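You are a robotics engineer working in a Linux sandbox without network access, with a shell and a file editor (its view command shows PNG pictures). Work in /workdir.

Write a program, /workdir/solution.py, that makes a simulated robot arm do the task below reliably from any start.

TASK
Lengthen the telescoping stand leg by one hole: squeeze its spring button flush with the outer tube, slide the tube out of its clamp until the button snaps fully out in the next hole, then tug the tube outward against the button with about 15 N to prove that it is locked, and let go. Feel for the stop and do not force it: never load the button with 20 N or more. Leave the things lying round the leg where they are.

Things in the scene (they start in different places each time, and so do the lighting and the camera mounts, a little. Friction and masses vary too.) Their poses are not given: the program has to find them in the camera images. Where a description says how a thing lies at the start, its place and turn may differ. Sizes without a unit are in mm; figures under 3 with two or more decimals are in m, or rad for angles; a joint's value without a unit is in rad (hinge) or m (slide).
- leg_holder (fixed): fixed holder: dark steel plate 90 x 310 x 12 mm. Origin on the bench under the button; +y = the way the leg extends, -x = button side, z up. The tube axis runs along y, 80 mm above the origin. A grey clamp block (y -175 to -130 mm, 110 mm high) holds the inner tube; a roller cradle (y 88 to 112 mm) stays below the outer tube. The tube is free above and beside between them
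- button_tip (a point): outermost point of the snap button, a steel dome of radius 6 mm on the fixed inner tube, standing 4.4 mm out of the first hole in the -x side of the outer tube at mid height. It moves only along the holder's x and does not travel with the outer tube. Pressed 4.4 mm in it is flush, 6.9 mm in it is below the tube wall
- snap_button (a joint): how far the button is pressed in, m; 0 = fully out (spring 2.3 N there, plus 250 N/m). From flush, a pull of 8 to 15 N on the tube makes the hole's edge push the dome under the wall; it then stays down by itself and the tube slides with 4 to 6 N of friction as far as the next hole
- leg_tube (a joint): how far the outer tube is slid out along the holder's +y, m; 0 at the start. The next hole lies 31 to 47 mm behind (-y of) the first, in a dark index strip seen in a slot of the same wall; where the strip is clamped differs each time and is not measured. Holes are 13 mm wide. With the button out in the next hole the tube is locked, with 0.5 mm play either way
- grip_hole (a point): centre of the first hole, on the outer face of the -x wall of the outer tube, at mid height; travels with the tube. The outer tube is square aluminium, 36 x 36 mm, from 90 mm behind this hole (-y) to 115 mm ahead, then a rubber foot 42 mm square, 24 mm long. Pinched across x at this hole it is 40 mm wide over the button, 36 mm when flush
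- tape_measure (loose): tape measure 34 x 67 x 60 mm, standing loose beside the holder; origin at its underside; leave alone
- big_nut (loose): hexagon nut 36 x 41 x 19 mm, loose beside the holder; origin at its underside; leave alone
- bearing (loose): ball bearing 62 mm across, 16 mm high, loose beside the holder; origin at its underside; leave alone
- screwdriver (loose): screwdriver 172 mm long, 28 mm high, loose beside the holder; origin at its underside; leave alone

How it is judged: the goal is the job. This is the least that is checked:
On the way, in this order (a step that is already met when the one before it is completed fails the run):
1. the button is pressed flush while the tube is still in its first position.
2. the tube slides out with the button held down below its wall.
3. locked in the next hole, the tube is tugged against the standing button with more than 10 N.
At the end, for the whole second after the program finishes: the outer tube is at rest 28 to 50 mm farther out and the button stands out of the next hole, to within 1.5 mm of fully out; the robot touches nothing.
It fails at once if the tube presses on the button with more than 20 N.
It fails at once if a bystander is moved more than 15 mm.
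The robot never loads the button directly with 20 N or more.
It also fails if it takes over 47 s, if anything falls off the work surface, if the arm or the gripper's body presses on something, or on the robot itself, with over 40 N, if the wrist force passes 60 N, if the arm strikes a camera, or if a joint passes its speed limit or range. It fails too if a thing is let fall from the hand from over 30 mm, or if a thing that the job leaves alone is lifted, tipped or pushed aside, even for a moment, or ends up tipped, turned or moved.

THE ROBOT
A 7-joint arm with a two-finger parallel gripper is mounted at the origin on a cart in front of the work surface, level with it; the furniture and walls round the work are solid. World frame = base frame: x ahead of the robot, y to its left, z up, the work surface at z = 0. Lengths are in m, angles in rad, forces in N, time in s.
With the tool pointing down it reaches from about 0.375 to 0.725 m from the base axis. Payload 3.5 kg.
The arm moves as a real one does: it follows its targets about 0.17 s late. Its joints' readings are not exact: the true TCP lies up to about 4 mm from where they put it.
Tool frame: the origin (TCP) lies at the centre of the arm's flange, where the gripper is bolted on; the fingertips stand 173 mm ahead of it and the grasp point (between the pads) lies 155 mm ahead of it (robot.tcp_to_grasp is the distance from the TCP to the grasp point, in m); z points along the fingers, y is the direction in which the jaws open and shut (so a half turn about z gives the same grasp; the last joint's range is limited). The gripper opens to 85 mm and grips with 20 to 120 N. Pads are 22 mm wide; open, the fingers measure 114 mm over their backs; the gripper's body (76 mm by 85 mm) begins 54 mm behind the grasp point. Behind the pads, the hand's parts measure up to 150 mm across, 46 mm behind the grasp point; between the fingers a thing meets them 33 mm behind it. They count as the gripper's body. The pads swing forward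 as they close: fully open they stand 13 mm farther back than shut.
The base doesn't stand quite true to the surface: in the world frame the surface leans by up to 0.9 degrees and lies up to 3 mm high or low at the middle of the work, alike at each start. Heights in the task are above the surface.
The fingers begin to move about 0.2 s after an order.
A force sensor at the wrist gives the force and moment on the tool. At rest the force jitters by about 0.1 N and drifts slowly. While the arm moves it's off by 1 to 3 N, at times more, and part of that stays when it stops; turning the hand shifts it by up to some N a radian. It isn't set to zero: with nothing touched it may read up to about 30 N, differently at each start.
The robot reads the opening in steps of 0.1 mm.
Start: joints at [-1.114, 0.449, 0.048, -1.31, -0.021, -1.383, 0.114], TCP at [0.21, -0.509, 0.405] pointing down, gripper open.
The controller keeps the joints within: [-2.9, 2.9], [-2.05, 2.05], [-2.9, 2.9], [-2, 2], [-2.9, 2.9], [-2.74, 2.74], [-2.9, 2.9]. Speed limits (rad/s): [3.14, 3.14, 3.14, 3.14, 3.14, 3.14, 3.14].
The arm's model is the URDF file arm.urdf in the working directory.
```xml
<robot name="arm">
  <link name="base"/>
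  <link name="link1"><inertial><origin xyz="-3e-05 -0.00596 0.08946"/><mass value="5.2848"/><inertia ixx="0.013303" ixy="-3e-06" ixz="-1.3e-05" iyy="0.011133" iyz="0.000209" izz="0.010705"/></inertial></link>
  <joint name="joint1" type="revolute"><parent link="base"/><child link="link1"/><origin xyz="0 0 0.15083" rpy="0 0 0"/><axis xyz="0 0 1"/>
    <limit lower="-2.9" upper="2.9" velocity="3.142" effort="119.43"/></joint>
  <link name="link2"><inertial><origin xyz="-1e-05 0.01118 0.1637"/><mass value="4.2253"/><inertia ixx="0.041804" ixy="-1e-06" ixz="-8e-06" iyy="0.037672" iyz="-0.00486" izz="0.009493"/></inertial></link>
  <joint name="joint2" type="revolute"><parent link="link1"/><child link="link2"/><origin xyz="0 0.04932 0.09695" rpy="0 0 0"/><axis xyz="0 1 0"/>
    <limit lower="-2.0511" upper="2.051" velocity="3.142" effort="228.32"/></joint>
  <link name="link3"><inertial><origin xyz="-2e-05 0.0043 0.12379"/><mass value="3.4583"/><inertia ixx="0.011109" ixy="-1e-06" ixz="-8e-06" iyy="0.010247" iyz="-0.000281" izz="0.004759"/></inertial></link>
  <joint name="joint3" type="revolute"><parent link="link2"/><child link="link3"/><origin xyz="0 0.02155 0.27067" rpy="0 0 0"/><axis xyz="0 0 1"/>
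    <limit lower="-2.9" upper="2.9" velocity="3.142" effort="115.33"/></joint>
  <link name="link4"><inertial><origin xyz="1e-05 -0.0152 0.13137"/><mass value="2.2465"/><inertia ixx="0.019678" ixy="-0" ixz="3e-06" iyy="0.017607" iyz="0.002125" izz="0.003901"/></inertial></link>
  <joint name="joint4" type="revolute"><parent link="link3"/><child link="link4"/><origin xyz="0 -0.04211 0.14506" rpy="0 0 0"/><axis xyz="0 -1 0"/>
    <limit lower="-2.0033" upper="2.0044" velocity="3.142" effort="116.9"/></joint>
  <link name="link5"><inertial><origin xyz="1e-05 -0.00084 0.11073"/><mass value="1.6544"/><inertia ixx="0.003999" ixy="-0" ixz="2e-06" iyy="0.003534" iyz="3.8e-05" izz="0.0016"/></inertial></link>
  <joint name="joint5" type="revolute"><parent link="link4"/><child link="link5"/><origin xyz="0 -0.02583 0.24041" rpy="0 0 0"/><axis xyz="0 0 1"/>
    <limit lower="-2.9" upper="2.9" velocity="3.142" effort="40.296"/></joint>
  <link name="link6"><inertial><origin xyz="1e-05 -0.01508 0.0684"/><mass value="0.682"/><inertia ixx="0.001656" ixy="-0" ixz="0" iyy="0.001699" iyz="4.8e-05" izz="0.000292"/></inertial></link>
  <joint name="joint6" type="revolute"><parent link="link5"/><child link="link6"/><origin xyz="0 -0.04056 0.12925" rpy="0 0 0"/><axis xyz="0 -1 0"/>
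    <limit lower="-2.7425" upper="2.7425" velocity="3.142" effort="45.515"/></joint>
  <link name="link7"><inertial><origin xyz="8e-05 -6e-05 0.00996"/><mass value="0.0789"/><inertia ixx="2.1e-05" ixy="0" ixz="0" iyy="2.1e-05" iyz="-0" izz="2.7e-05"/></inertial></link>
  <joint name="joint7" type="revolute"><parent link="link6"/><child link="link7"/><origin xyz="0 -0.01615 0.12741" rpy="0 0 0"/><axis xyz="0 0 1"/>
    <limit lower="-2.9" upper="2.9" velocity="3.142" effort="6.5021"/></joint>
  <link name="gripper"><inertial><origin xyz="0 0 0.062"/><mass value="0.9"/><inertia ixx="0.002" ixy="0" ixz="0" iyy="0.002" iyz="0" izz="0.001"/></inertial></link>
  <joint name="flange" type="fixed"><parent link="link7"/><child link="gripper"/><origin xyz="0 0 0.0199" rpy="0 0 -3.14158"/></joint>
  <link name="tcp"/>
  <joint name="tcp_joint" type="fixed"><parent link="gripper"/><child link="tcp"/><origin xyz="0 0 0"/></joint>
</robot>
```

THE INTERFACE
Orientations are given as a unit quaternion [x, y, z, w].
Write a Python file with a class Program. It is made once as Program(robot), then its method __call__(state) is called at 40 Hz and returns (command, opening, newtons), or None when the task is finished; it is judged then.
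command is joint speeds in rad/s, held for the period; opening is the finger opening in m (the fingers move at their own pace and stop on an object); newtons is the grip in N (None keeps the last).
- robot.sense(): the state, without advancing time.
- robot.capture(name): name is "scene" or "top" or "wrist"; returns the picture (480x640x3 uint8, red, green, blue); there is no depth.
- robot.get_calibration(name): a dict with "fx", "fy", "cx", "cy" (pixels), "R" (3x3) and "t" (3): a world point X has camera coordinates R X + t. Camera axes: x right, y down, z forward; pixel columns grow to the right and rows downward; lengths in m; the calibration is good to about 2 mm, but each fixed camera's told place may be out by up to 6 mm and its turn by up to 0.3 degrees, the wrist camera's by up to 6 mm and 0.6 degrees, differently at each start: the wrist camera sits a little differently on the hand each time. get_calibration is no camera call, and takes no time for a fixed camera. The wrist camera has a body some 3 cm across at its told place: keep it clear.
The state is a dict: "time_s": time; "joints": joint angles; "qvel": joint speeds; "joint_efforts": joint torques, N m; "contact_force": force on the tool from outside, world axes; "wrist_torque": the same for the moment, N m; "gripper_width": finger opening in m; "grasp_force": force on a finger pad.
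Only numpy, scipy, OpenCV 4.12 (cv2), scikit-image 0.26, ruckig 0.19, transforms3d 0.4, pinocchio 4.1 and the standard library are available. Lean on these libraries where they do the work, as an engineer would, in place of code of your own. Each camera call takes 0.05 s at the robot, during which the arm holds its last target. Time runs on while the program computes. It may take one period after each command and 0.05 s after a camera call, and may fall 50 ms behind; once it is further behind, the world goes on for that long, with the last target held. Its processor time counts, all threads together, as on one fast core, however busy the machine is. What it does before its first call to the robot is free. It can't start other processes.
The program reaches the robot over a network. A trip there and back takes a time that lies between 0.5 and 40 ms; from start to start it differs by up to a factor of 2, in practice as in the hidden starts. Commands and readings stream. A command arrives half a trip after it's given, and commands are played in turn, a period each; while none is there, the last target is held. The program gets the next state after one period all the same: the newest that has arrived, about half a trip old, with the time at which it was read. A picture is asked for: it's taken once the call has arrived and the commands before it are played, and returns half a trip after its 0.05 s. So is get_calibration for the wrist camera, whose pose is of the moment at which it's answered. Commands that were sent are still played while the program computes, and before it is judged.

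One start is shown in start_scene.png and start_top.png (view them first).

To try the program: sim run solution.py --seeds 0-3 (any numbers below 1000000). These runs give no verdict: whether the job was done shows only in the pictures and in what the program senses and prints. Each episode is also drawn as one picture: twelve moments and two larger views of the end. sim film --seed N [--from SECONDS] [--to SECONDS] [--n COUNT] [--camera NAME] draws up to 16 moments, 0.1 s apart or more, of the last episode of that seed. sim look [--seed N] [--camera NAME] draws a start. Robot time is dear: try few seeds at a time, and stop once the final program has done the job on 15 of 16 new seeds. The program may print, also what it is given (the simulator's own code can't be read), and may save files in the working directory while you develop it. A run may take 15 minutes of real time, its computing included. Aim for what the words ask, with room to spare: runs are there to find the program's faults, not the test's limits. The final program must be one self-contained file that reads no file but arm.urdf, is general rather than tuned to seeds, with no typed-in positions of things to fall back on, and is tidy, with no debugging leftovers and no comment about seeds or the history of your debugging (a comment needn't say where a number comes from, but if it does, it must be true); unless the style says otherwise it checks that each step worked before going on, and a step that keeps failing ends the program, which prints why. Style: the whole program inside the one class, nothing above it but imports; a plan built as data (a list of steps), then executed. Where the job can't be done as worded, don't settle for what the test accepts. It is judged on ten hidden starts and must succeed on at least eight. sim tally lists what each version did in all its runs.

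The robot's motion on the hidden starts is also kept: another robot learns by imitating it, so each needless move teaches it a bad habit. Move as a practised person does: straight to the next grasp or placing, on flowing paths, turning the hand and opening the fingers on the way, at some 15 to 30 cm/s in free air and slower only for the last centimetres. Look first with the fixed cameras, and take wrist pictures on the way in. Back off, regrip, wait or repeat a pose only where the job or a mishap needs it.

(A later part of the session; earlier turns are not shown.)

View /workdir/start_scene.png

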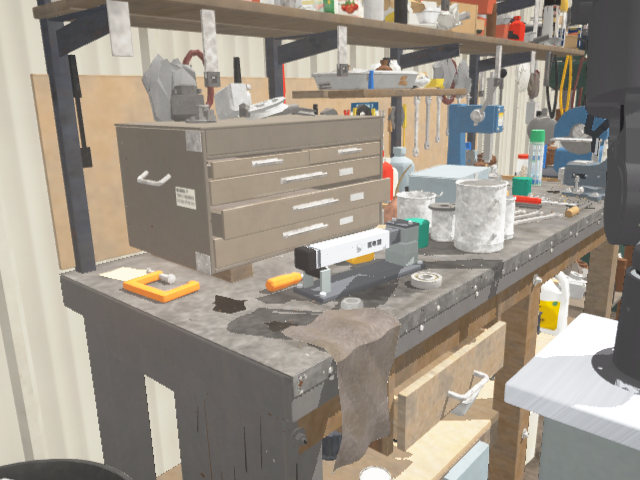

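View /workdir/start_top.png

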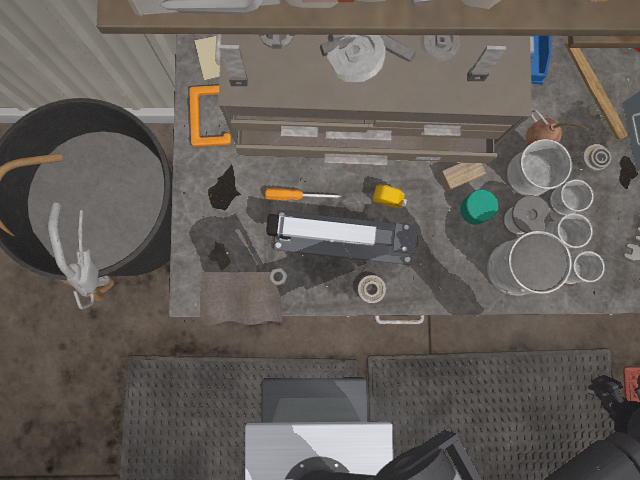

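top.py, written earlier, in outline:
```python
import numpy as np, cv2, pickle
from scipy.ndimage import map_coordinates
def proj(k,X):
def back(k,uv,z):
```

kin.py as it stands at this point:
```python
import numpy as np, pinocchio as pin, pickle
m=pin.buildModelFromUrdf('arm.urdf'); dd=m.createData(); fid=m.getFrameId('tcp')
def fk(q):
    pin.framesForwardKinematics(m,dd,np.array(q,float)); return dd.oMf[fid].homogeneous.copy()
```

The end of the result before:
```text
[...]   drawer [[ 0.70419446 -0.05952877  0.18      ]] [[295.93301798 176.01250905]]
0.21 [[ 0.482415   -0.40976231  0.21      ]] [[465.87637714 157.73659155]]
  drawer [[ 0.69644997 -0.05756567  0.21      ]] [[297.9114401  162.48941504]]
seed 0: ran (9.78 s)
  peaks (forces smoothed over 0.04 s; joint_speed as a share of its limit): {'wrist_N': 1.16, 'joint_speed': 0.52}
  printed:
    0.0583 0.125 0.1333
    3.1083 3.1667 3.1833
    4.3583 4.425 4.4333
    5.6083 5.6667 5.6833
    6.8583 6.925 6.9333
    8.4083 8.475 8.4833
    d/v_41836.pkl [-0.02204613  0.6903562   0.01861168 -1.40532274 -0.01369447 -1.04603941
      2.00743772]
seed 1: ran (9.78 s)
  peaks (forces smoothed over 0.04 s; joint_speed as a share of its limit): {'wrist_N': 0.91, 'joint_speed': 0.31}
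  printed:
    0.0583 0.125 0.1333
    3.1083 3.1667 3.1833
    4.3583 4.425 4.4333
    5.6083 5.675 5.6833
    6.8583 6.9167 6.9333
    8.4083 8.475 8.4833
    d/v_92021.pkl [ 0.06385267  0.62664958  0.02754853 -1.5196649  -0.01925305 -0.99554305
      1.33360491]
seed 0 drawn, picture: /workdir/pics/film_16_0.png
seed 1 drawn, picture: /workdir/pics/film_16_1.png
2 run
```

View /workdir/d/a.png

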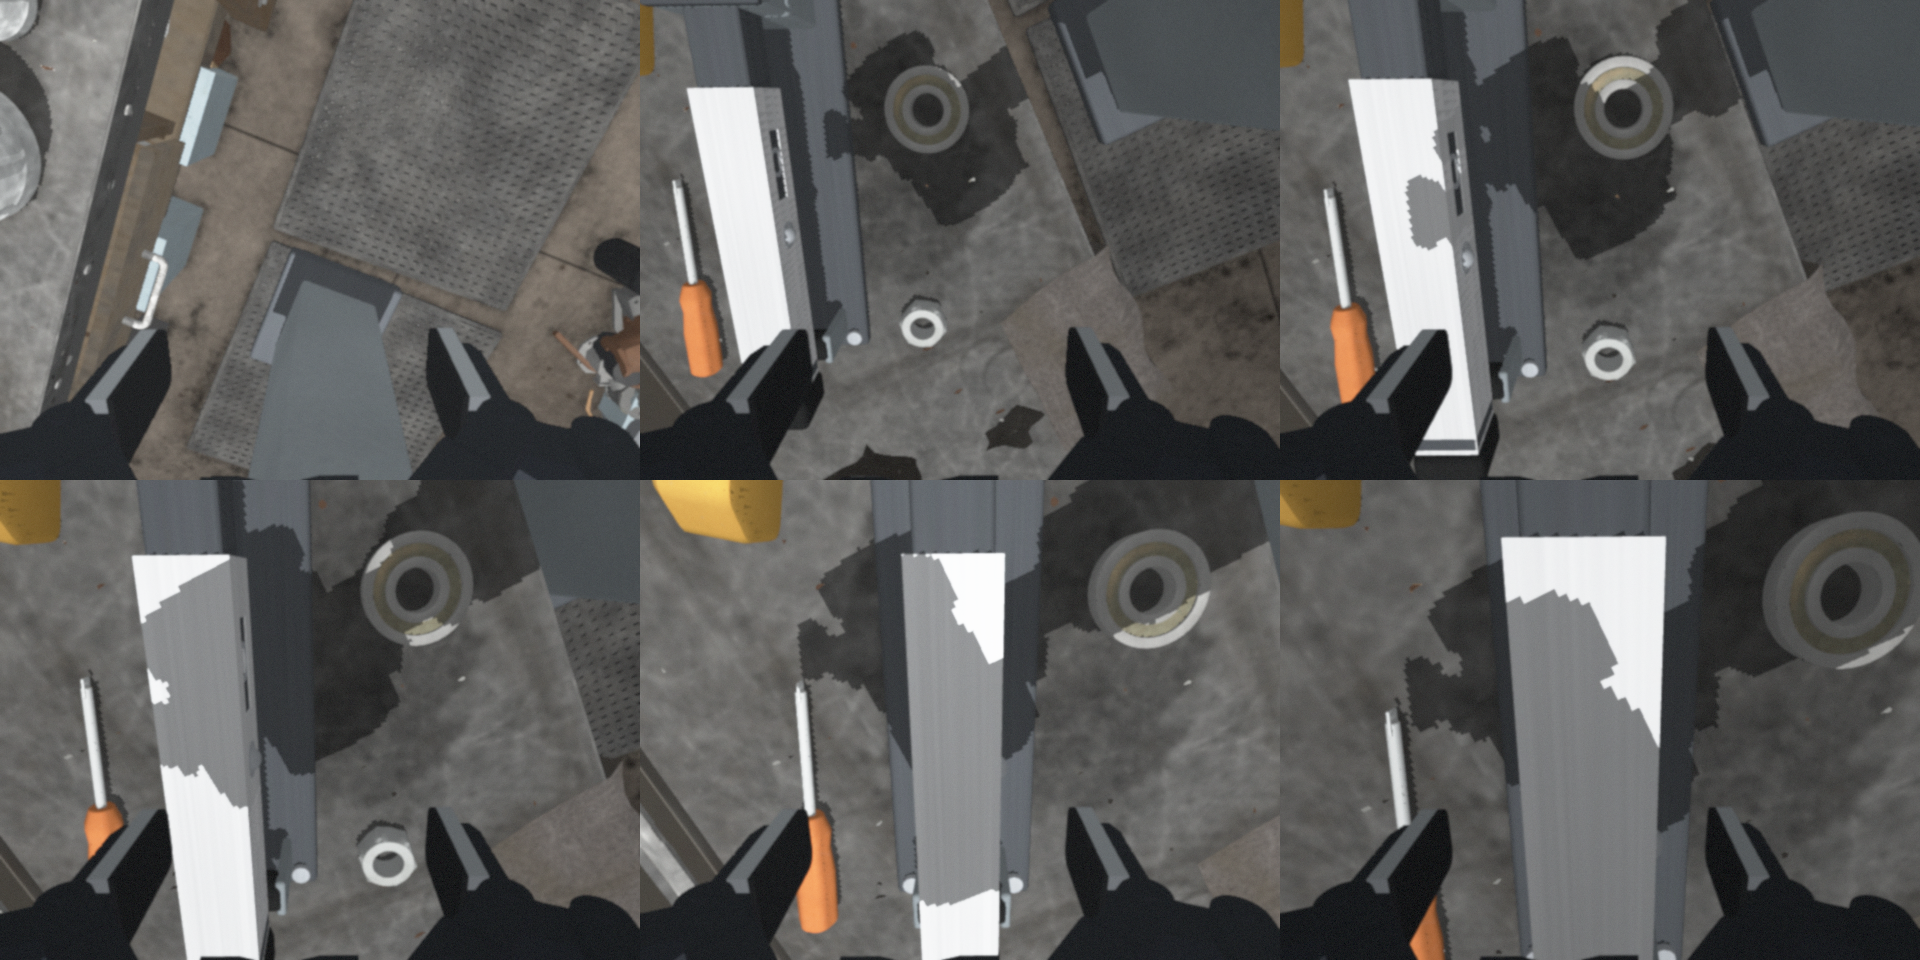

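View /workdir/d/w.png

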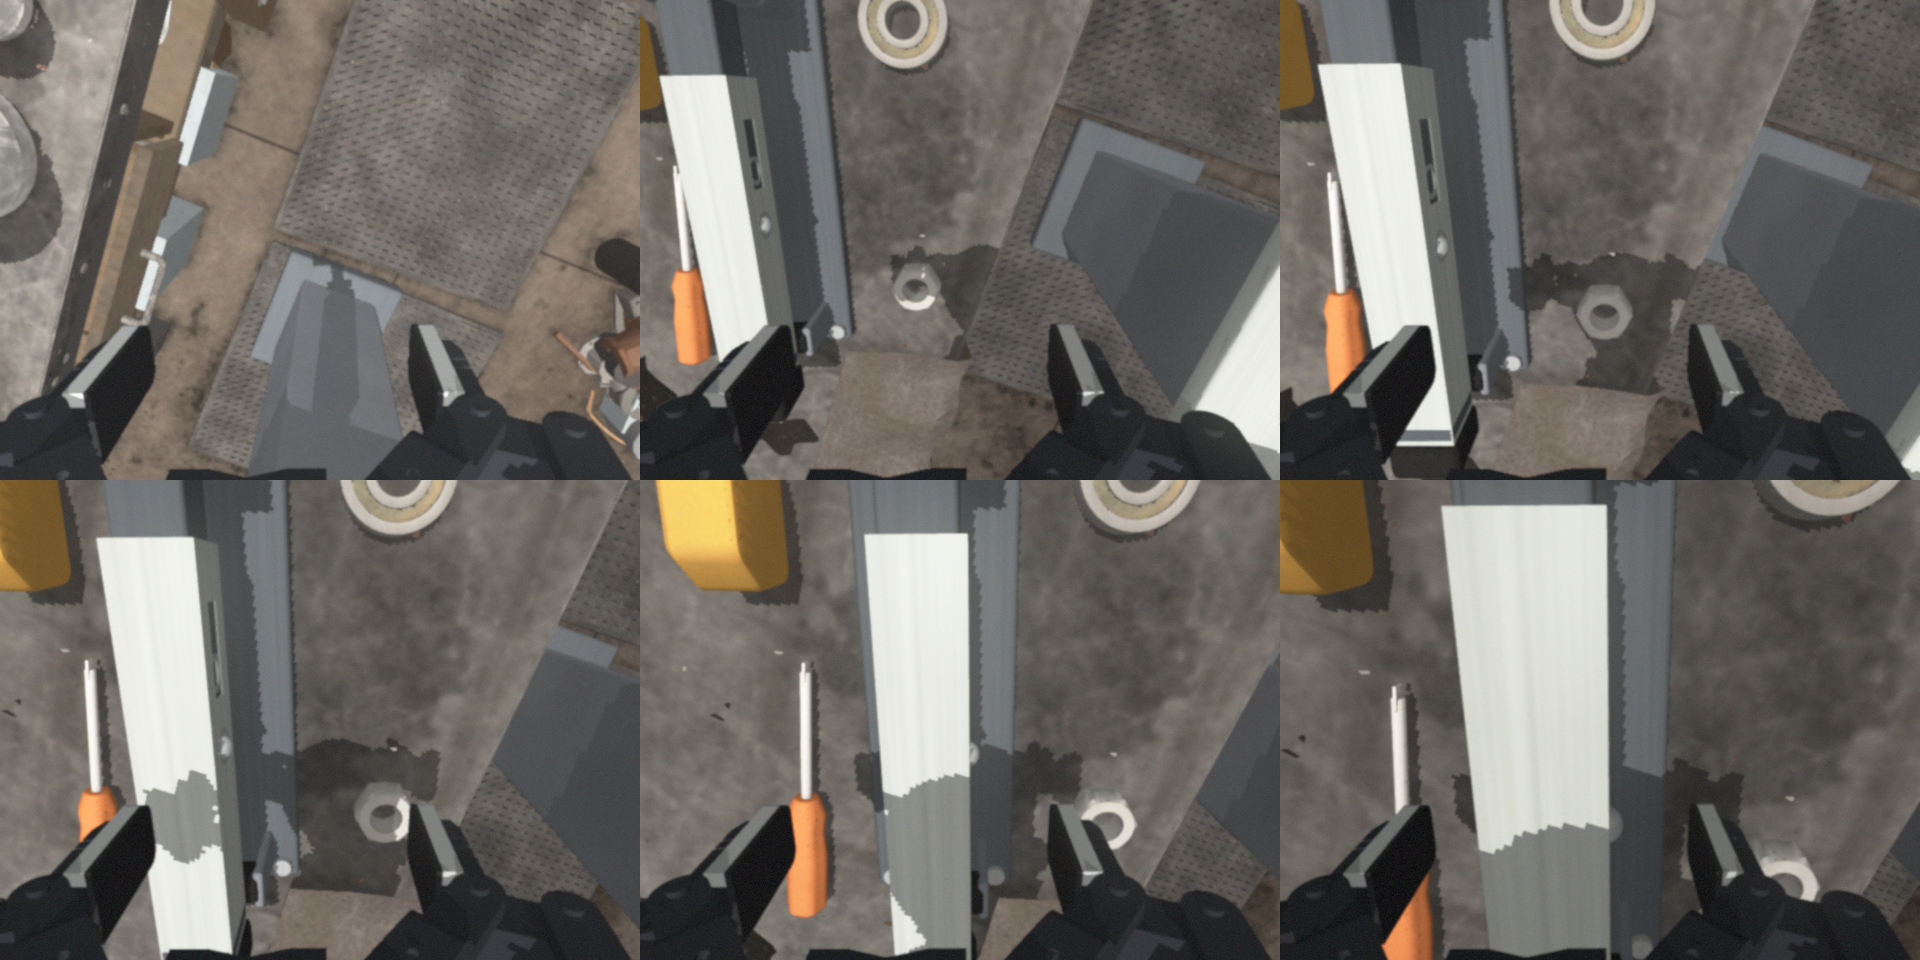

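```bash
cd /workdir; python - <<'E'
from top import *
o=[]
for n in ('41836','92021'):
    P,log,G,R=pickle.load(open('d/v_%s.pkl'%n,'rb')); u=-R[:,0]; v=-R[:,1]
    for im,k,st in P[1:3]:
        S,T=np.meshgrid(np.arange(-.11,.03,.0002),np.arange(.04,-.04,-.0002))
        uv=proj(k,G-.018*v+S[...,None]*u+T[...,None]*np.array([0,0,1])).astype(np.float32)
        o.append(cv2.convertScaleAbs(cv2.remap(im,uv[...,0],uv[...,1],cv2.INTER_CUBIC),alpha=1.7))
cv2.imwrite('d/a.png',np.vstack([np.hstack(o[:2]),np.hstack(o[2:])])[:,:,::-1])
import kin
P,log,G,R=pickle.load(open('d/v_41836.pkl','rb'))
for st,q in log[:125:4]: print(round(st['time_s'],3),np.round(kin.fk(q)[:3,3],4),np.round(kin.fk(st['joints'])[:3,3],4),np.round(st['contact_force'],2))
E
```

View /workdir/d/a.png

View /workdir/pics/film_16_0.png

```text
0.0 [ 0.2097 -0.5089  0.4045] [ 0.2097 -0.5089  0.4045] [  3.9    7.47 -12.52]
0.233 [ 0.21   -0.5084  0.4045] [ 0.2097 -0.509   0.4046] [  3.83   7.46 -12.58]
0.333 [ 0.2113 -0.5057  0.4044] [ 0.2095 -0.5089  0.4047] [  3.66   7.38 -12.62]
0.433 [ 0.2143 -0.4999  0.4042] [ 0.21   -0.5081  0.4056] [  3.6    6.94 -12.13]
0.533 [ 0.2194 -0.4901  0.4038] [ 0.2118 -0.5043  0.4054] [  3.54   7.46 -13.43]
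0.633 [ 0.2267 -0.4757  0.4032] [ 0.2154 -0.4973  0.4048] [  3.36   7.58 -12.93]
0.733 [ 0.2364 -0.4567  0.4025] [ 0.221  -0.4865  0.4042] [  3.04   6.5  -12.67]
0.833 [ 0.2484 -0.4333  0.4016] [ 0.2289 -0.4717  0.4037] [  2.71   6.41 -12.37]
0.933 [ 0.2626 -0.4056  0.4005] [ 0.2391 -0.4524  0.4031] [  3.81   6.49 -13.71]
1.033 [ 0.2786 -0.3743  0.3993] [ 0.2516 -0.4287  0.4023] [  4.48   7.6  -11.71]
1.133 [ 0.2961 -0.3401  0.398 ] [ 0.2661 -0.401   0.4014] [  5.1    7.59 -12.84]
1.233 [ 0.3147 -0.3038  0.3966] [ 0.2816 -0.3703  0.4003] [  4.56   7.23 -12.7 ]
1.333 [ 0.3339 -0.2663  0.3951] [ 0.2994 -0.3363  0.3989] [  3.65   7.16 -13.09]
1.433 [ 0.3533 -0.2286  0.3937] [ 0.3181 -0.3005  0.3975] [  5.89   5.66 -13.15]
1.533 [ 0.3722 -0.1915  0.3922] [ 0.3372 -0.2636  0.396 ] [  4.83   7.55 -13.21]
1.633 [ 0.3903 -0.1562  0.3909] [ 0.3563 -0.2265  0.3946] [  6.25   6.59 -11.27]
1.733 [ 0.4071 -0.1234  0.3896] [ 0.3752 -0.1895  0.3931] [  7.31   7.3  -12.53]
1.833 [ 0.4223 -0.0938  0.3884] [ 0.3927 -0.1542  0.3922] [  6.62   6.64 -12.14]
1.933 [ 0.4354 -0.0682  0.3875] [ 0.4075 -0.1218  0.3906] [  7.78   6.39 -12.24]
2.033 [ 0.4463 -0.0469  0.3866] [ 0.4217 -0.0929  0.3895] [  7.99   6.61 -12.35]
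2.133 [ 0.4548 -0.0303  0.386 ] [ 0.4343 -0.0678  0.3886] [  6.55   6.19 -11.98]
2.233 [ 0.461  -0.0182  0.3855] [ 0.4448 -0.0469  0.3878] [  7.13   6.34 -12.21]
2.333 [ 0.4649 -0.0105  0.3852] [ 0.4528 -0.0305  0.3872] [  7.53   6.82 -12.48]
2.433 [ 0.467  -0.0064  0.3851] [ 0.4587 -0.0185  0.3867] [  7.53   5.65 -13.17]
2.533 [ 0.4678 -0.0049  0.385 ] [ 0.4627 -0.0098  0.3864] [  6.15   5.72 -12.31]
2.633 [ 0.4678 -0.0048  0.385 ] [ 0.4651 -0.0062  0.386 ] [  7.3    5.39 -12.61]
2.733 [ 0.4678 -0.0048  0.385 ] [ 0.4664 -0.0052  0.3856] [  7.31   5.43 -13.  ]
2.833 [ 0.4678 -0.0048  0.385 ] [ 0.467  -0.0052  0.3854] [  7.21   5.3  -12.59]
2.933 [ 0.4678 -0.0048  0.385 ] [ 0.4672 -0.0056  0.3853] [  7.28   5.33 -12.63]
3.033 [ 0.4678 -0.0048  0.385 ] [ 0.4673 -0.0063  0.3852] [  7.38   5.12 -12.44]
3.208 [ 0.468  -0.0049  0.3848] [ 0.4673 -0.0059  0.3851] [  7.24   5.14 -12.73]
3.308 [ 0.4704 -0.006   0.3815] [ 0.4674 -0.0053  0.385 ] [  7.33   5.16 -12.51]
```

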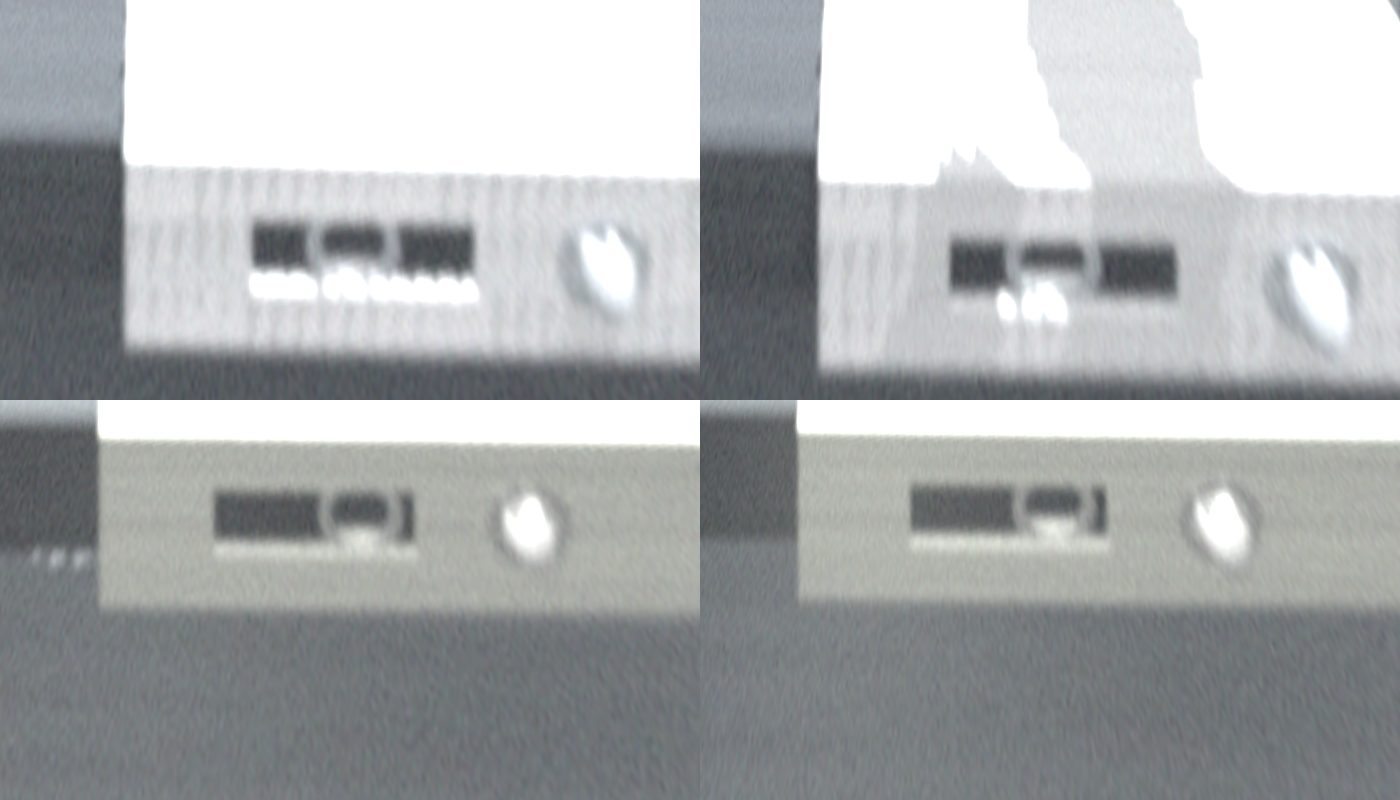

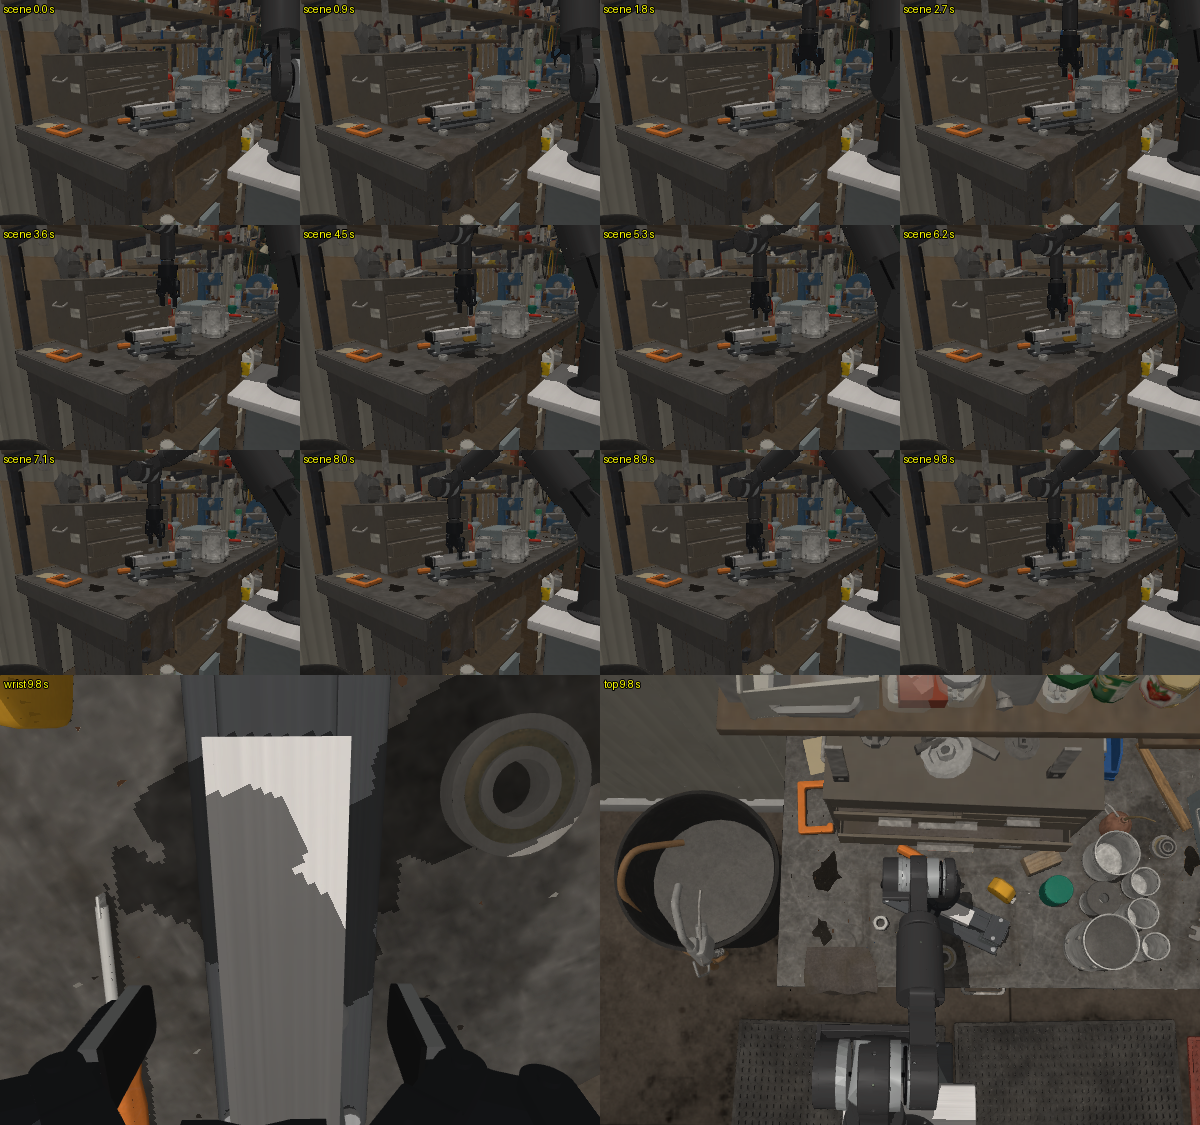

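```bash
cd /workdir; python - <<'E'
from top import *
import kin
o=[]
for i in (0,1,4,8):
    d=pickle.load(open('d/s%02d.pkl'%i,'rb')); im,k=d['wrist']; T=kin.fk(d['st']['joints'])
    big=cv2.convertScaleAbs(cv2.resize(im,None,fx=3,fy=3,interpolation=cv2.INTER_CUBIC),alpha=2)
    for s in (-1,1):
        P=np.array([[.011,s*.0427,.1225],[.011,s*.0427,.16],[-.011,s*.0427,.16],[-.011,s*.0427,.1225]])
        uv=proj(k,P@T[:3,:3].T+T[:3,3]); cv2.polylines(big,[((uv+.5)*3).astype(np.int32)],True,(255,0,0))
    o.append(big[880:1440,100:1600])
cv2.imwrite('d/a.png',np.vstack(o[:3])[:,:,::-1])
E
```

View /workdir/d/a.png

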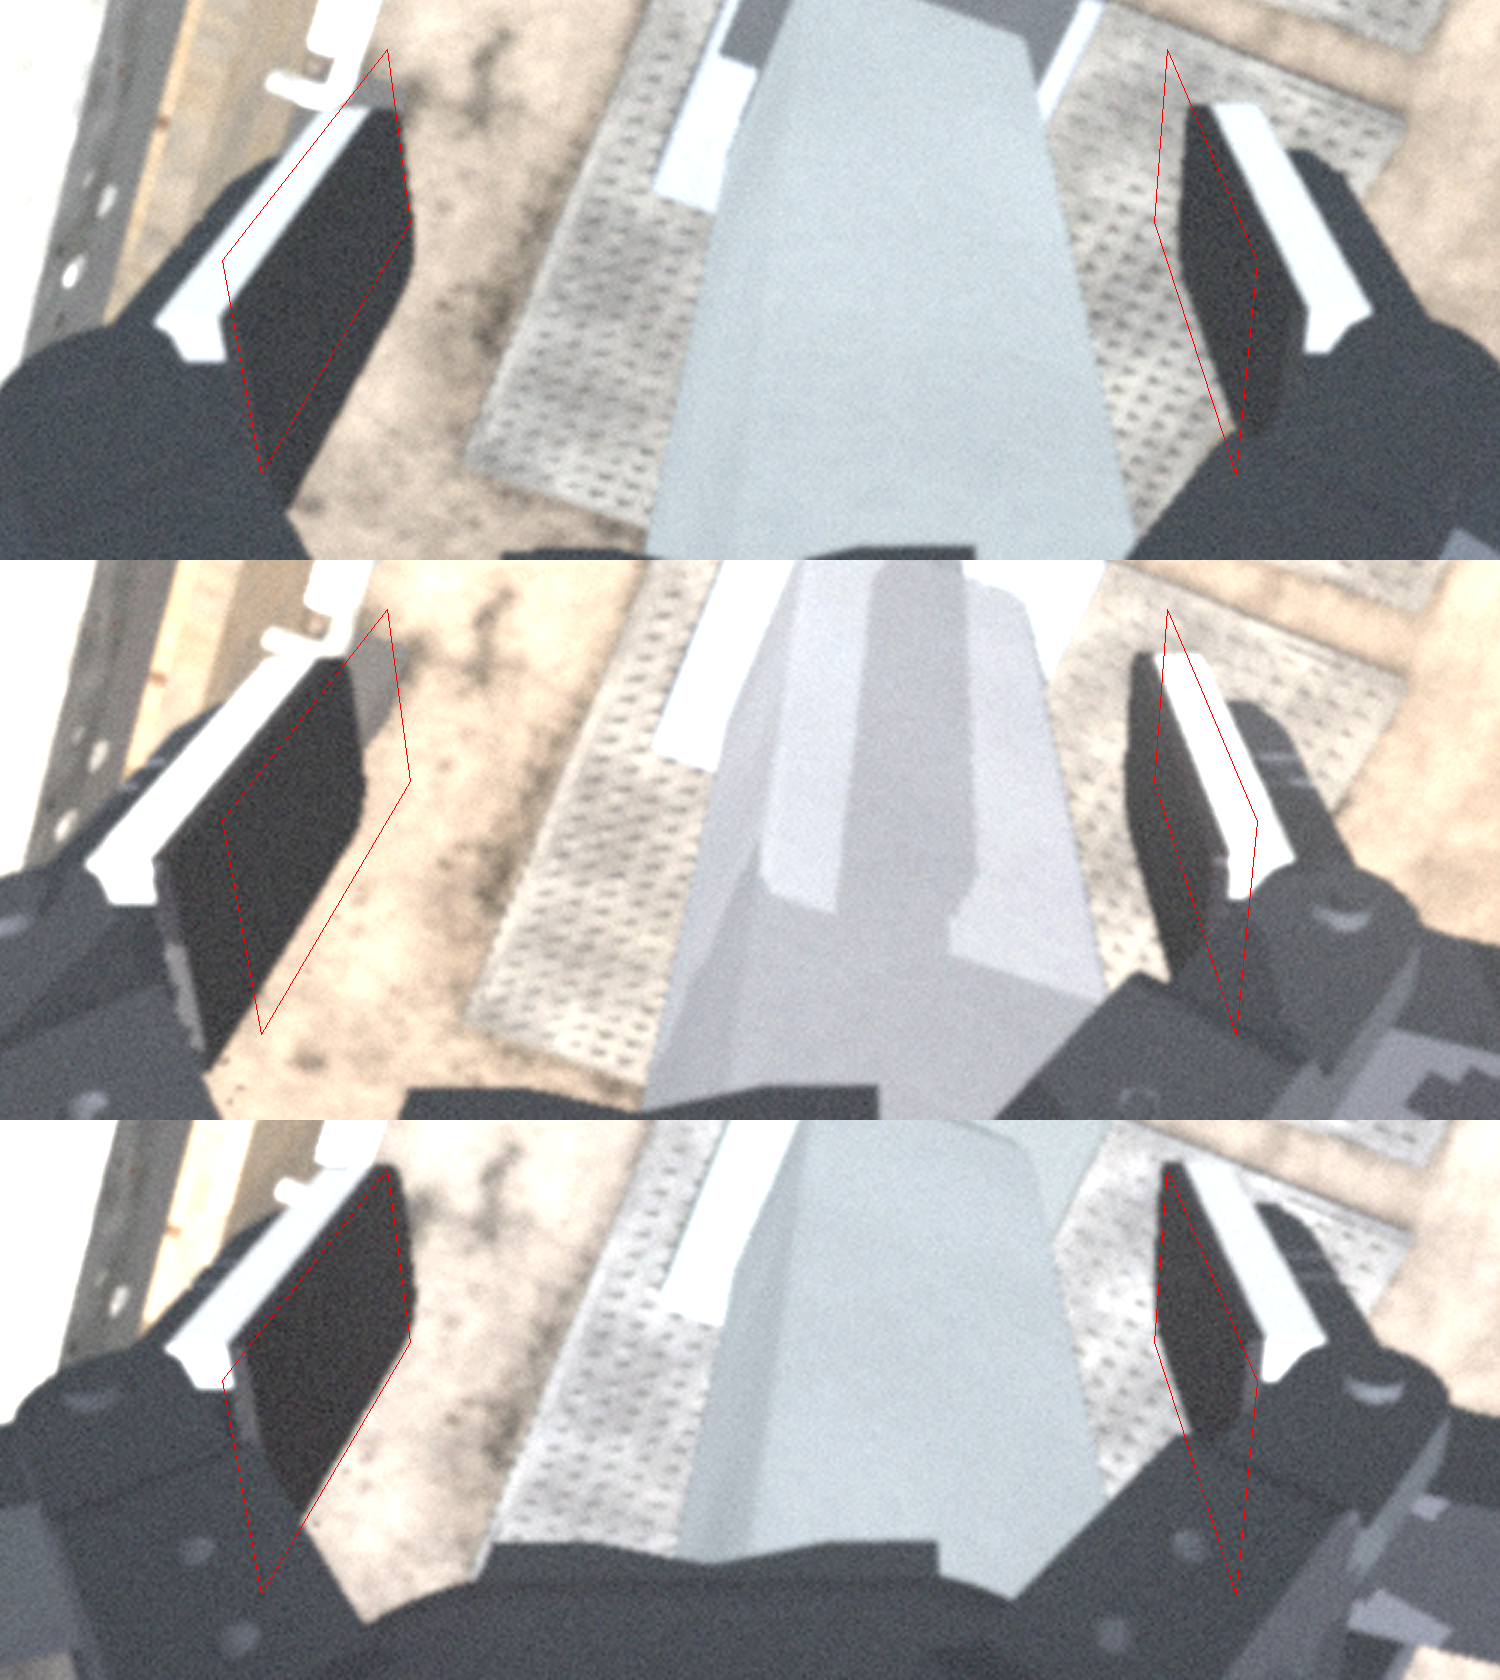

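```bash
cd /workdir; cat > vis.py <<'E'
import cv2
import numpy as np
from scipy.ndimage import map_coordinates
from scipy.optimize import least_squares
class V:
    HALF=0.018; AXIS_Z=0.080; REAR=-0.090
    @staticmethod
    def project(cam, points):
        c = points @ cam["R"].T + cam["t"]
        return c[..., :2] / c[..., 2:] * [cam["fx"], cam["fy"]] + [cam["cx"], cam["cy"]]

    @staticmethod
    def back_project(cam, pixels, height):
        eye = -cam["R"].T @ cam["t"]
        rays = np.c_[(pixels - [cam["cx"], cam["cy"]]) / [cam["fx"], cam["fy"]], np.ones(len(pixels))] @ cam["R"]
        return eye + rays * ((height - eye[2]) / rays[:, 2:])

    @staticmethod
    def yawed(yaw):
        c, s = np.cos(yaw), np.sin(yaw)
        return np.array([[c, -s, 0], [s, c, 0], [0, 0, 1]])

    @staticmethod
    def log_grey(image):
        return np.log(cv2.cvtColor(image, cv2.COLOR_RGB2GRAY).astype(np.float32) + 10)

    @staticmethod
    def sample(picture, pixels):
        return map_coordinates(picture, [pixels[..., 1], pixels[..., 0]], order=1, mode="nearest")

    def fit_edges(self, image, cam, edges, pose, reach, step, free):
        grey = cv2.GaussianBlur(self.log_grey(image), (0, 0), 0.8)
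        points = np.vstack([np.linspace(a, b, n) for a, b, _, n in edges])
        along = np.vstack([np.tile(np.subtract(b, a), (n, 1)) for a, b, _, n in edges])
        bright = np.vstack([np.tile(side, (n, 1)) for _, _, side, n in edges])
        label = np.repeat(np.arange(len(edges)), [e[3] for e in edges])
        pose = np.array(pose, float)

        def pixels(p, offset=0.0):
            return self.project(cam, (points + offset) @ self.yawed(p[3]).T + p[:3])

        uv = pixels(pose)
        normal = (pixels(pose, 1e-3 * along) - uv)[:, ::-1] * [1, -1]
        normal *= np.sign(np.sum(normal * (pixels(pose, 1e-4 * bright) - uv), axis=1))[:, None]
        normal /= np.linalg.norm(normal, axis=1)[:, None]

        axes = [np.arange(-r, r + s / 2, s) for r, s in zip(reach, step)]
        shifts = np.stack(np.meshgrid(*axes), -1).reshape(-1, 3)
        flow = np.stack([pixels(pose, 1e-3 * e) - uv for e in np.eye(3)]) / 1e-3
        spots = (uv + np.tensordot(shifts, flow, 1)).astype(np.float32)
        lit, dark = (cv2.remap(grey, spots + (k * normal).astype(np.float32), None, cv2.INTER_LINEAR, borderMode=cv2.BORDER_REPLICATE) for k in (2.5, -2.5))
        pose[:3] += self.yawed(pose[3]) @ shifts[np.tanh((lit - dark) / 0.3).sum(1).argmax()]

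        def posed(values):
            p = pose.copy(); p[free] = values
            return p
        for span in (4, 3, 2):
            uv = pixels(pose)
            offsets = np.arange(-span, span + 0.1, 0.25)
            line = uv[:, None] + offsets[:, None] * normal[:, None]
            rise = np.exp(self.sample(grey, line + normal[:, None])) - np.exp(self.sample(grey, line - normal[:, None]))
            peak = rise.argmax(1)
            seen = (rise.max(1) > 5) & (peak > 0) & (peak < len(offsets) - 1)
            found = uv + offsets[peak, None] * normal
            miss = lambda values: np.sum((pixels(posed(values)) - found) * normal, axis=1)
            pose = posed(least_squares(lambda v: miss(v)[seen], pose[free], loss="soft_l1", f_scale=0.5, x_scale=1e-3, max_nfev=6).x)
        good = seen & (np.abs(miss(pose[free])) < 1.5)
        self.dbg=(pixels(pose),good,miss(pose[free]),label)
        return pose, np.bincount(label, good) / np.bincount(label)
E
cat > t1.py <<'E'
from vis import *
import pickle,kin,time,top
np.set_printoptions(precision=2,suppress=True,linewidth=200)
v=V()
def handeye(k,q):
    T=kin.fk(q); return dict(k,R=k['R']@T[:3,:3],t=k['t']+k['R']@T[:3,3])
def pads(w):
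    E=[]
    for s in (-1,1):
        y=s*w/2
        E+=[((.011,y,.128),(.011,y,.156),(1,0,0),14),((-.008,y,.160),(.008,y,.160),(0,0,1),14),((-.011,y,.138),(-.011,y,.156),(-1,0,0),10)]
    return E
def tube_top(h=.018):
    return [((-h,-.085,h),(-h,.095,h),(1,0,0),50),((h,-.085,h),(h,.095,h),(-1,0,0),50),((-.014,-.09,h),(.014,-.09,h),(0,1,0),12)]
def toppose(d):
    im,k=d['top']; e,x,y,a=top.find(im,k)[:4]; yaw=a-np.pi/2; p=np.r_[np.array([x,y,.08])-.007*v.yawed(yaw)[:,1],yaw]
    return v.fit_edges(im,k,tube_top(),p,(.004,.004,0),(.002,.002,1),[0,1,3]),p
if __name__=='__main__':
  A=[]
  for i in range(12):
    d=pickle.load(open('d/s%02d.pkl'%i,'rb')); im,k=d['wrist']; c=handeye(k,d['st']['joints'])
    t=time.time();p,g=v.fit_edges(im,c,pads(.0854),[0,0,0,0],(.009,)*3,(.001,.001,.0015),[0,1,2]); t=time.time()-t; A.append(p)
    print(i,p*1e3,round(np.linalg.norm(p)*1e3,1),g,np.bincount(v.dbg[3],v.dbg[2])/np.bincount(v.dbg[3]),round(t,3))
    (p,g),p0=toppose(d); print('      ',p*1e3,(p-p0)*1e3,g)
  print(np.mean(A,0)*1e3,np.std(A,0)*1e3)
  for i,n in enumerate(('41836','92021')):
    d=pickle.load(open('d/s%02d.pkl'%i,'rb')); (p0,_),_=toppose(d); print(p0*1e3)
    P=pickle.load(open('d/v_%s.pkl'%n,'rb'))[0]
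    for j,(im,k,st) in enumerate(P[1:]):
        T=kin.fk(st['joints']); k=dict(k,t=k['t']+k['R']@T[:3,:3]@A[i][:3]); h=.018
        E=[((h,-.085,h),(h,.03,h),(-1,0,0),30),((-.015,-.09,h),(.015,-.09,h),(0,1,0),20)]
        if j<3: E+=[((-h,-.085,-h),(-h,.05,-h),(0,0,1),30),((-h,-.09,-.014),(-h,-.09,.014),(0,1,0),10),((-h,-.085,h),(-h,.05,h),(1,0,0),20)]
        else: E+=[((-h,-.085,h),(-h,.03,h),(1,0,0),30)]
        t=time.time();p,g=v.fit_edges(im,k,E,p0,(.018,.018,.006),(.0015,.0015,.003),[0,1,2,3]); t=time.time()-t
        print(j,p*1e3,g,np.bincount(v.dbg[3],v.dbg[2])/np.bincount(v.dbg[3]),round(t,3))
E
OMP_NUM_THREADS=1 python t1.py
```

```text
0 [-1.78  1.78 -3.17  0.  ] 4.0 [0.93 0.93 0.   0.   1.   1.  ] [ 0.06  0.04 -2.14 -1.75  0.19 -0.27] 0.027
       [ 585.21  -60.31   80.   -436.4 ] [-0.4  -0.4   0.    0.57] [0.92 1.   1.  ]
1 [-0.91 -4.1  -2.12  0.  ] 4.7 [0.93 0.93 0.   0.   0.93 1.  ] [ 0.11 -0.25 -2.17 -1.94  0.31 -0.35] 0.019
       [558.46  -7.75  80.   334.73] [-0.53  0.1   0.    2.35] [0.98 1.   1.  ]
2 [-1.94  1.07 -0.63  0.  ] 2.3 [0.86 0.86 0.   0.86 0.93 0.  ] [ 0.45  0.34 -2.24 -0.19 -0.22 -2.31] 0.014
       [578.04 -53.87  80.    12.27] [-0.2  -0.34  0.   -0.8 ] [1. 1. 1.]
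3 [ 1.96  0.1  -3.7   0.  ] 4.2 [0.93 1.   0.   0.07 0.93 1.  ] [-0.26 -0.15 -2.14 -2.05  0.38 -0.64] 0.013
       [552.44 -97.28  80.   129.6 ] [ 0.19 -0.67  0.    1.26] [1. 1. 1.]
4 [2.32 0.02 3.49 0.  ] 4.2 [0.79 0.93 0.   0.07 1.   1.  ] [-0.52 -0.01 -2.   -1.89  0.27 -0.49] 0.013
       [ 565.83  -72.2    80.   -107.66] [-0.21  0.02  0.    0.83] [0.96 1.   1.  ]
5 [6.3  1.69 1.44 0.  ] 6.7 [0.93 0.93 0.   1.   1.   0.  ] [-0.14  0.37 -2.17 -0.32 -0.5  -2.13] 0.017
       [568.5  -43.06  80.   -86.59] [-0.1   0.1   0.    1.38] [1. 1. 1.]
6 [ 1.62  1.84 -5.59  0.  ] 6.1 [0.86 1.   0.   0.07 1.   0.8 ] [-0.34 -0.09 -1.99 -2.18  0.12 -1.13] 0.017
       [551.54  50.11  80.    23.28] [ 0.82  0.55  0.   -1.28] [1. 1. 1.]
7 [ 1.36 -1.64 -2.5   0.  ] 3.3 [0.86 0.86 0.   0.07 0.93 0.9 ] [ 0.16 -0.39 -2.01 -2.27  0.18 -0.85] 0.013
       [ 576.6    88.03   80.   -364.39] [-0.22  0.14  0.   -0.28] [1. 1. 1.]
8 [ 1.04 -1.78 -2.52  0.  ] 3.3 [0.86 0.93 0.1  0.86 0.93 0.  ] [ 0.46  0.06 -2.16 -0.09 -0.57 -2.26] 0.016
       [530.47  69.61  80.   313.29] [-0.15  0.15  0.    1.38] [0.96 1.   1.  ]
9 [ 2.22  2.63 -2.81  0.  ] 4.4 [0.86 0.93 0.   0.86 0.93 0.  ] [ 0.53  0.12 -2.02 -0.33 -0.56 -2.46] 0.019
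       [607.56 -54.52  80.   248.16] [ 0.04 -0.27  0.    4.33] [1. 1. 1.]
10 [-2.23 -3.85  1.41  0.  ] 4.7 [1. 1. 0. 0. 1. 1.] [-0.08 -0.09 -2.05 -2.11  0.2  -0.28] 0.014
       [ 607.08  -71.51   80.   -316.13] [-0.19  0.06  0.    2.59] [1. 1. 1.]
11 [-2.35  1.9   0.74  0.  ] 3.1 [0.86 0.86 0.   0.86 0.93 0.  ] [ 0.12  0.29 -2.28 -0.03 -0.05 -2.18] 0.016
       [ 533.33  -10.05   80.   -420.43] [-0.28  0.01  0.    1.96] [1. 1. 1.]
[ 0.63 -0.03 -1.33  0.  ] [2.46 2.21 2.52 0.  ]
[ 585.21  -60.31   80.   -436.4 ]
0 [ 581.31  -54.03   82.94 -426.71] [1. 1. 1. 1. 1.] [ 0.05  0.06 -0.15 -0.13  0.35] 0.014
1 [ 581.37  -54.98   82.07 -428.91] [1.  1.  1.  1.  0.9] [ 0.03  0.02 -0.12 -0.02  0.04] 0.013
2 [ 581.4   -55.31   81.27 -428.95] [1.   1.   0.97 1.   1.  ] [ 0.    0.02  0.04 -0.04  0.05] 0.014
3 [ 581.41  -55.6    81.19 -431.06] [1. 1. 1.] [-0.01 -0.02 -0.01] 0.016
4 [ 580.72  -55.94   80.66 -430.95] [0.93 1.   1.  ] [ 0.13  0.   -0.02] 0.013
[558.46  -7.75  80.   334.73]
0 [560.44  -9.05  81.9  339.04] [0.97 1.   1.   1.   1.  ] [-0.06  0.04 -0.   -0.1   0.02] 0.012
1 [560.34  -9.66  81.7  338.98] [1. 1. 1. 1. 1.] [ 0.01  0.13  0.01 -0.26  0.03] 0.012
2 [560.46 -10.09  81.48 338.39] [0.9  1.   0.97 1.   0.95] [-0.14  0.07  0.04 -0.17 -0.24] 0.012
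3 [560.72 -10.33  81.02 340.01] [1. 1. 1.] [ 0.01 -0.02 -0.01] 0.014
4 [560.69 -10.96  80.16 335.02] [1.   1.   0.93] [0.06 0.08 0.28] 0.013
```

```bash
cd /workdir; cat > t2.py <<'E'
from t1 import *
def pads(w,t,zt):
    E=[]
    for s in (-1,1):
        y=s*w/2
        E+=[((.011,y+s*t,.128),(.011,y+s*t,.154),(1,0,0),14),((-.007,y,zt),(.007,y,zt),(0,0,1),14),((-.011,y,.140),(-.011,y,.155),(-1,0,0),10)]
    return E
D=[pickle.load(open('d/s%02d.pkl'%i,'rb')) for i in range(12)]
for t,zt in ((.001,.16),(.0015,.16),(.0015,.161),(.0015,.159),(.002,.16),(.001,.161)):
  A=[];G=[];M=[]
  for d in D:
    im,k=d['wrist']; c=handeye(k,d['st']['joints'])
    p,g=v.fit_edges(im,c,pads(.0854,t,zt),[0,0,0,0],(.009,)*3,(.001,.001,.0015),[0,1,2]); A.append(p);G.append(g);M.append(np.bincount(v.dbg[3],v.dbg[2])/np.bincount(v.dbg[3]))
  print(t,zt,np.mean(A,0)*1e3,np.linalg.norm(A,axis=1)*1e3,np.min(G,0),np.mean(M,0))
E
OMP_NUM_THREADS=1 python t2.py
```

```text
0.001 0.16 [-0.56  0.03 -1.3   0.  ] [4.78 4.81 3.76 3.87 3.6  5.32 6.06 3.03 3.01 3.74 4.88 4.54] [0.93 0.93 1.   0.71 0.93 0.8 ] [-0.16  0.1  -0.71 -0.61 -0.26 -0.64]
0.0015 0.16 [-1.13 -0.02 -1.26  0.  ] [5.11 5.05 4.35 3.8  3.5  4.81 5.98 3.   3.23 3.56 5.26 5.13] [1. 1. 1. 1. 1. 1.] [ 0.08  0.02  0.12 -0.   -0.06  0.11]
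0.0015 0.161 [-1.13 -0.02 -2.27  0.  ] [5.86 5.57 4.53 4.81 2.56 4.54 6.93 3.89 3.97 4.34 5.12 4.98] [1. 1. 1. 1. 1. 1.] [ 0.08  0.02  0.11 -0.01 -0.06  0.1 ]
0.0015 0.159 [-1.12 -0.02 -0.26  0.  ] [4.47 4.71 4.4  2.8  4.53 5.23 5.04 2.19 2.69 2.93 5.59 5.41] [0.93 1.   1.   1.   1.   1.  ] [ 0.07  0.02  0.15  0.02 -0.04  0.11]
0.002 0.16 [-1.74 -0.08 -1.18  0.  ] [5.41 5.39 4.94 3.65 3.48 4.3  5.92 3.06 3.44 3.62 5.82 5.66] [1.   0.93 0.8  1.   1.   0.6 ] [ 0.24 -0.08  0.98  0.49  0.16  0.9 ]
0.001 0.161 [-0.55  0.04 -2.31  0.  ] [5.61 5.36 3.97 4.84 2.74 5.07 6.99 3.93 3.81 4.52 4.7  4.43] [1.   0.93 1.   0.86 0.93 0.4 ] [-0.14  0.11 -0.7  -0.57 -0.29 -0.64]
```

```bash
cd /workdir; cat > t3.py <<'E'
from t1 import *
o=[]
poses={('41836',1):([581.31,-54.03,82.94,-426.71],[-2.3,1.78,-3.17]),('41836',2):([581.37,-54.98,82.07,-428.91],[-1.78,1.78,-3.17]),('92021',1):([560.44,-9.05,81.9,339.04],[-.91,-4.1,-2.12]),('92021',2):([560.34,-9.66,81.7,338.98],[-.91,-4.1,-2.12])}
poses[('41836',1)][1][0]=-1.78
for (n,j),(p,A) in poses.items():
    im,k,st=pickle.load(open('d/v_%s.pkl'%n,'rb'))[0][j]; p=np.array(p)/1e3
    T=kin.fk(st['joints']); k=dict(k,t=k['t']+k['R']@T[:3,:3]@(np.array(A)/1e3))
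    Y,Z=np.meshgrid(np.arange(-.08,.02,.0001),np.arange(.012,-.012,-.0001))
    uv=v.project(k,np.stack([Y*0-.018,Y,Z],-1)@v.yawed(p[3]).T+p[:3]).astype(np.float32)
    a=cv2.convertScaleAbs(cv2.remap(im,uv,None,cv2.INTER_CUBIC),alpha=1.7)
    a[:15,::100]=(255,0,0); a[::20,:15]=(255,0,0); a[120,:40]=(255,0,0);o.append(a)
cv2.imwrite('d/a.png',np.vstack(o)[:,:,::-1])
E
python t3.py
```

View /workdir/d/a.png

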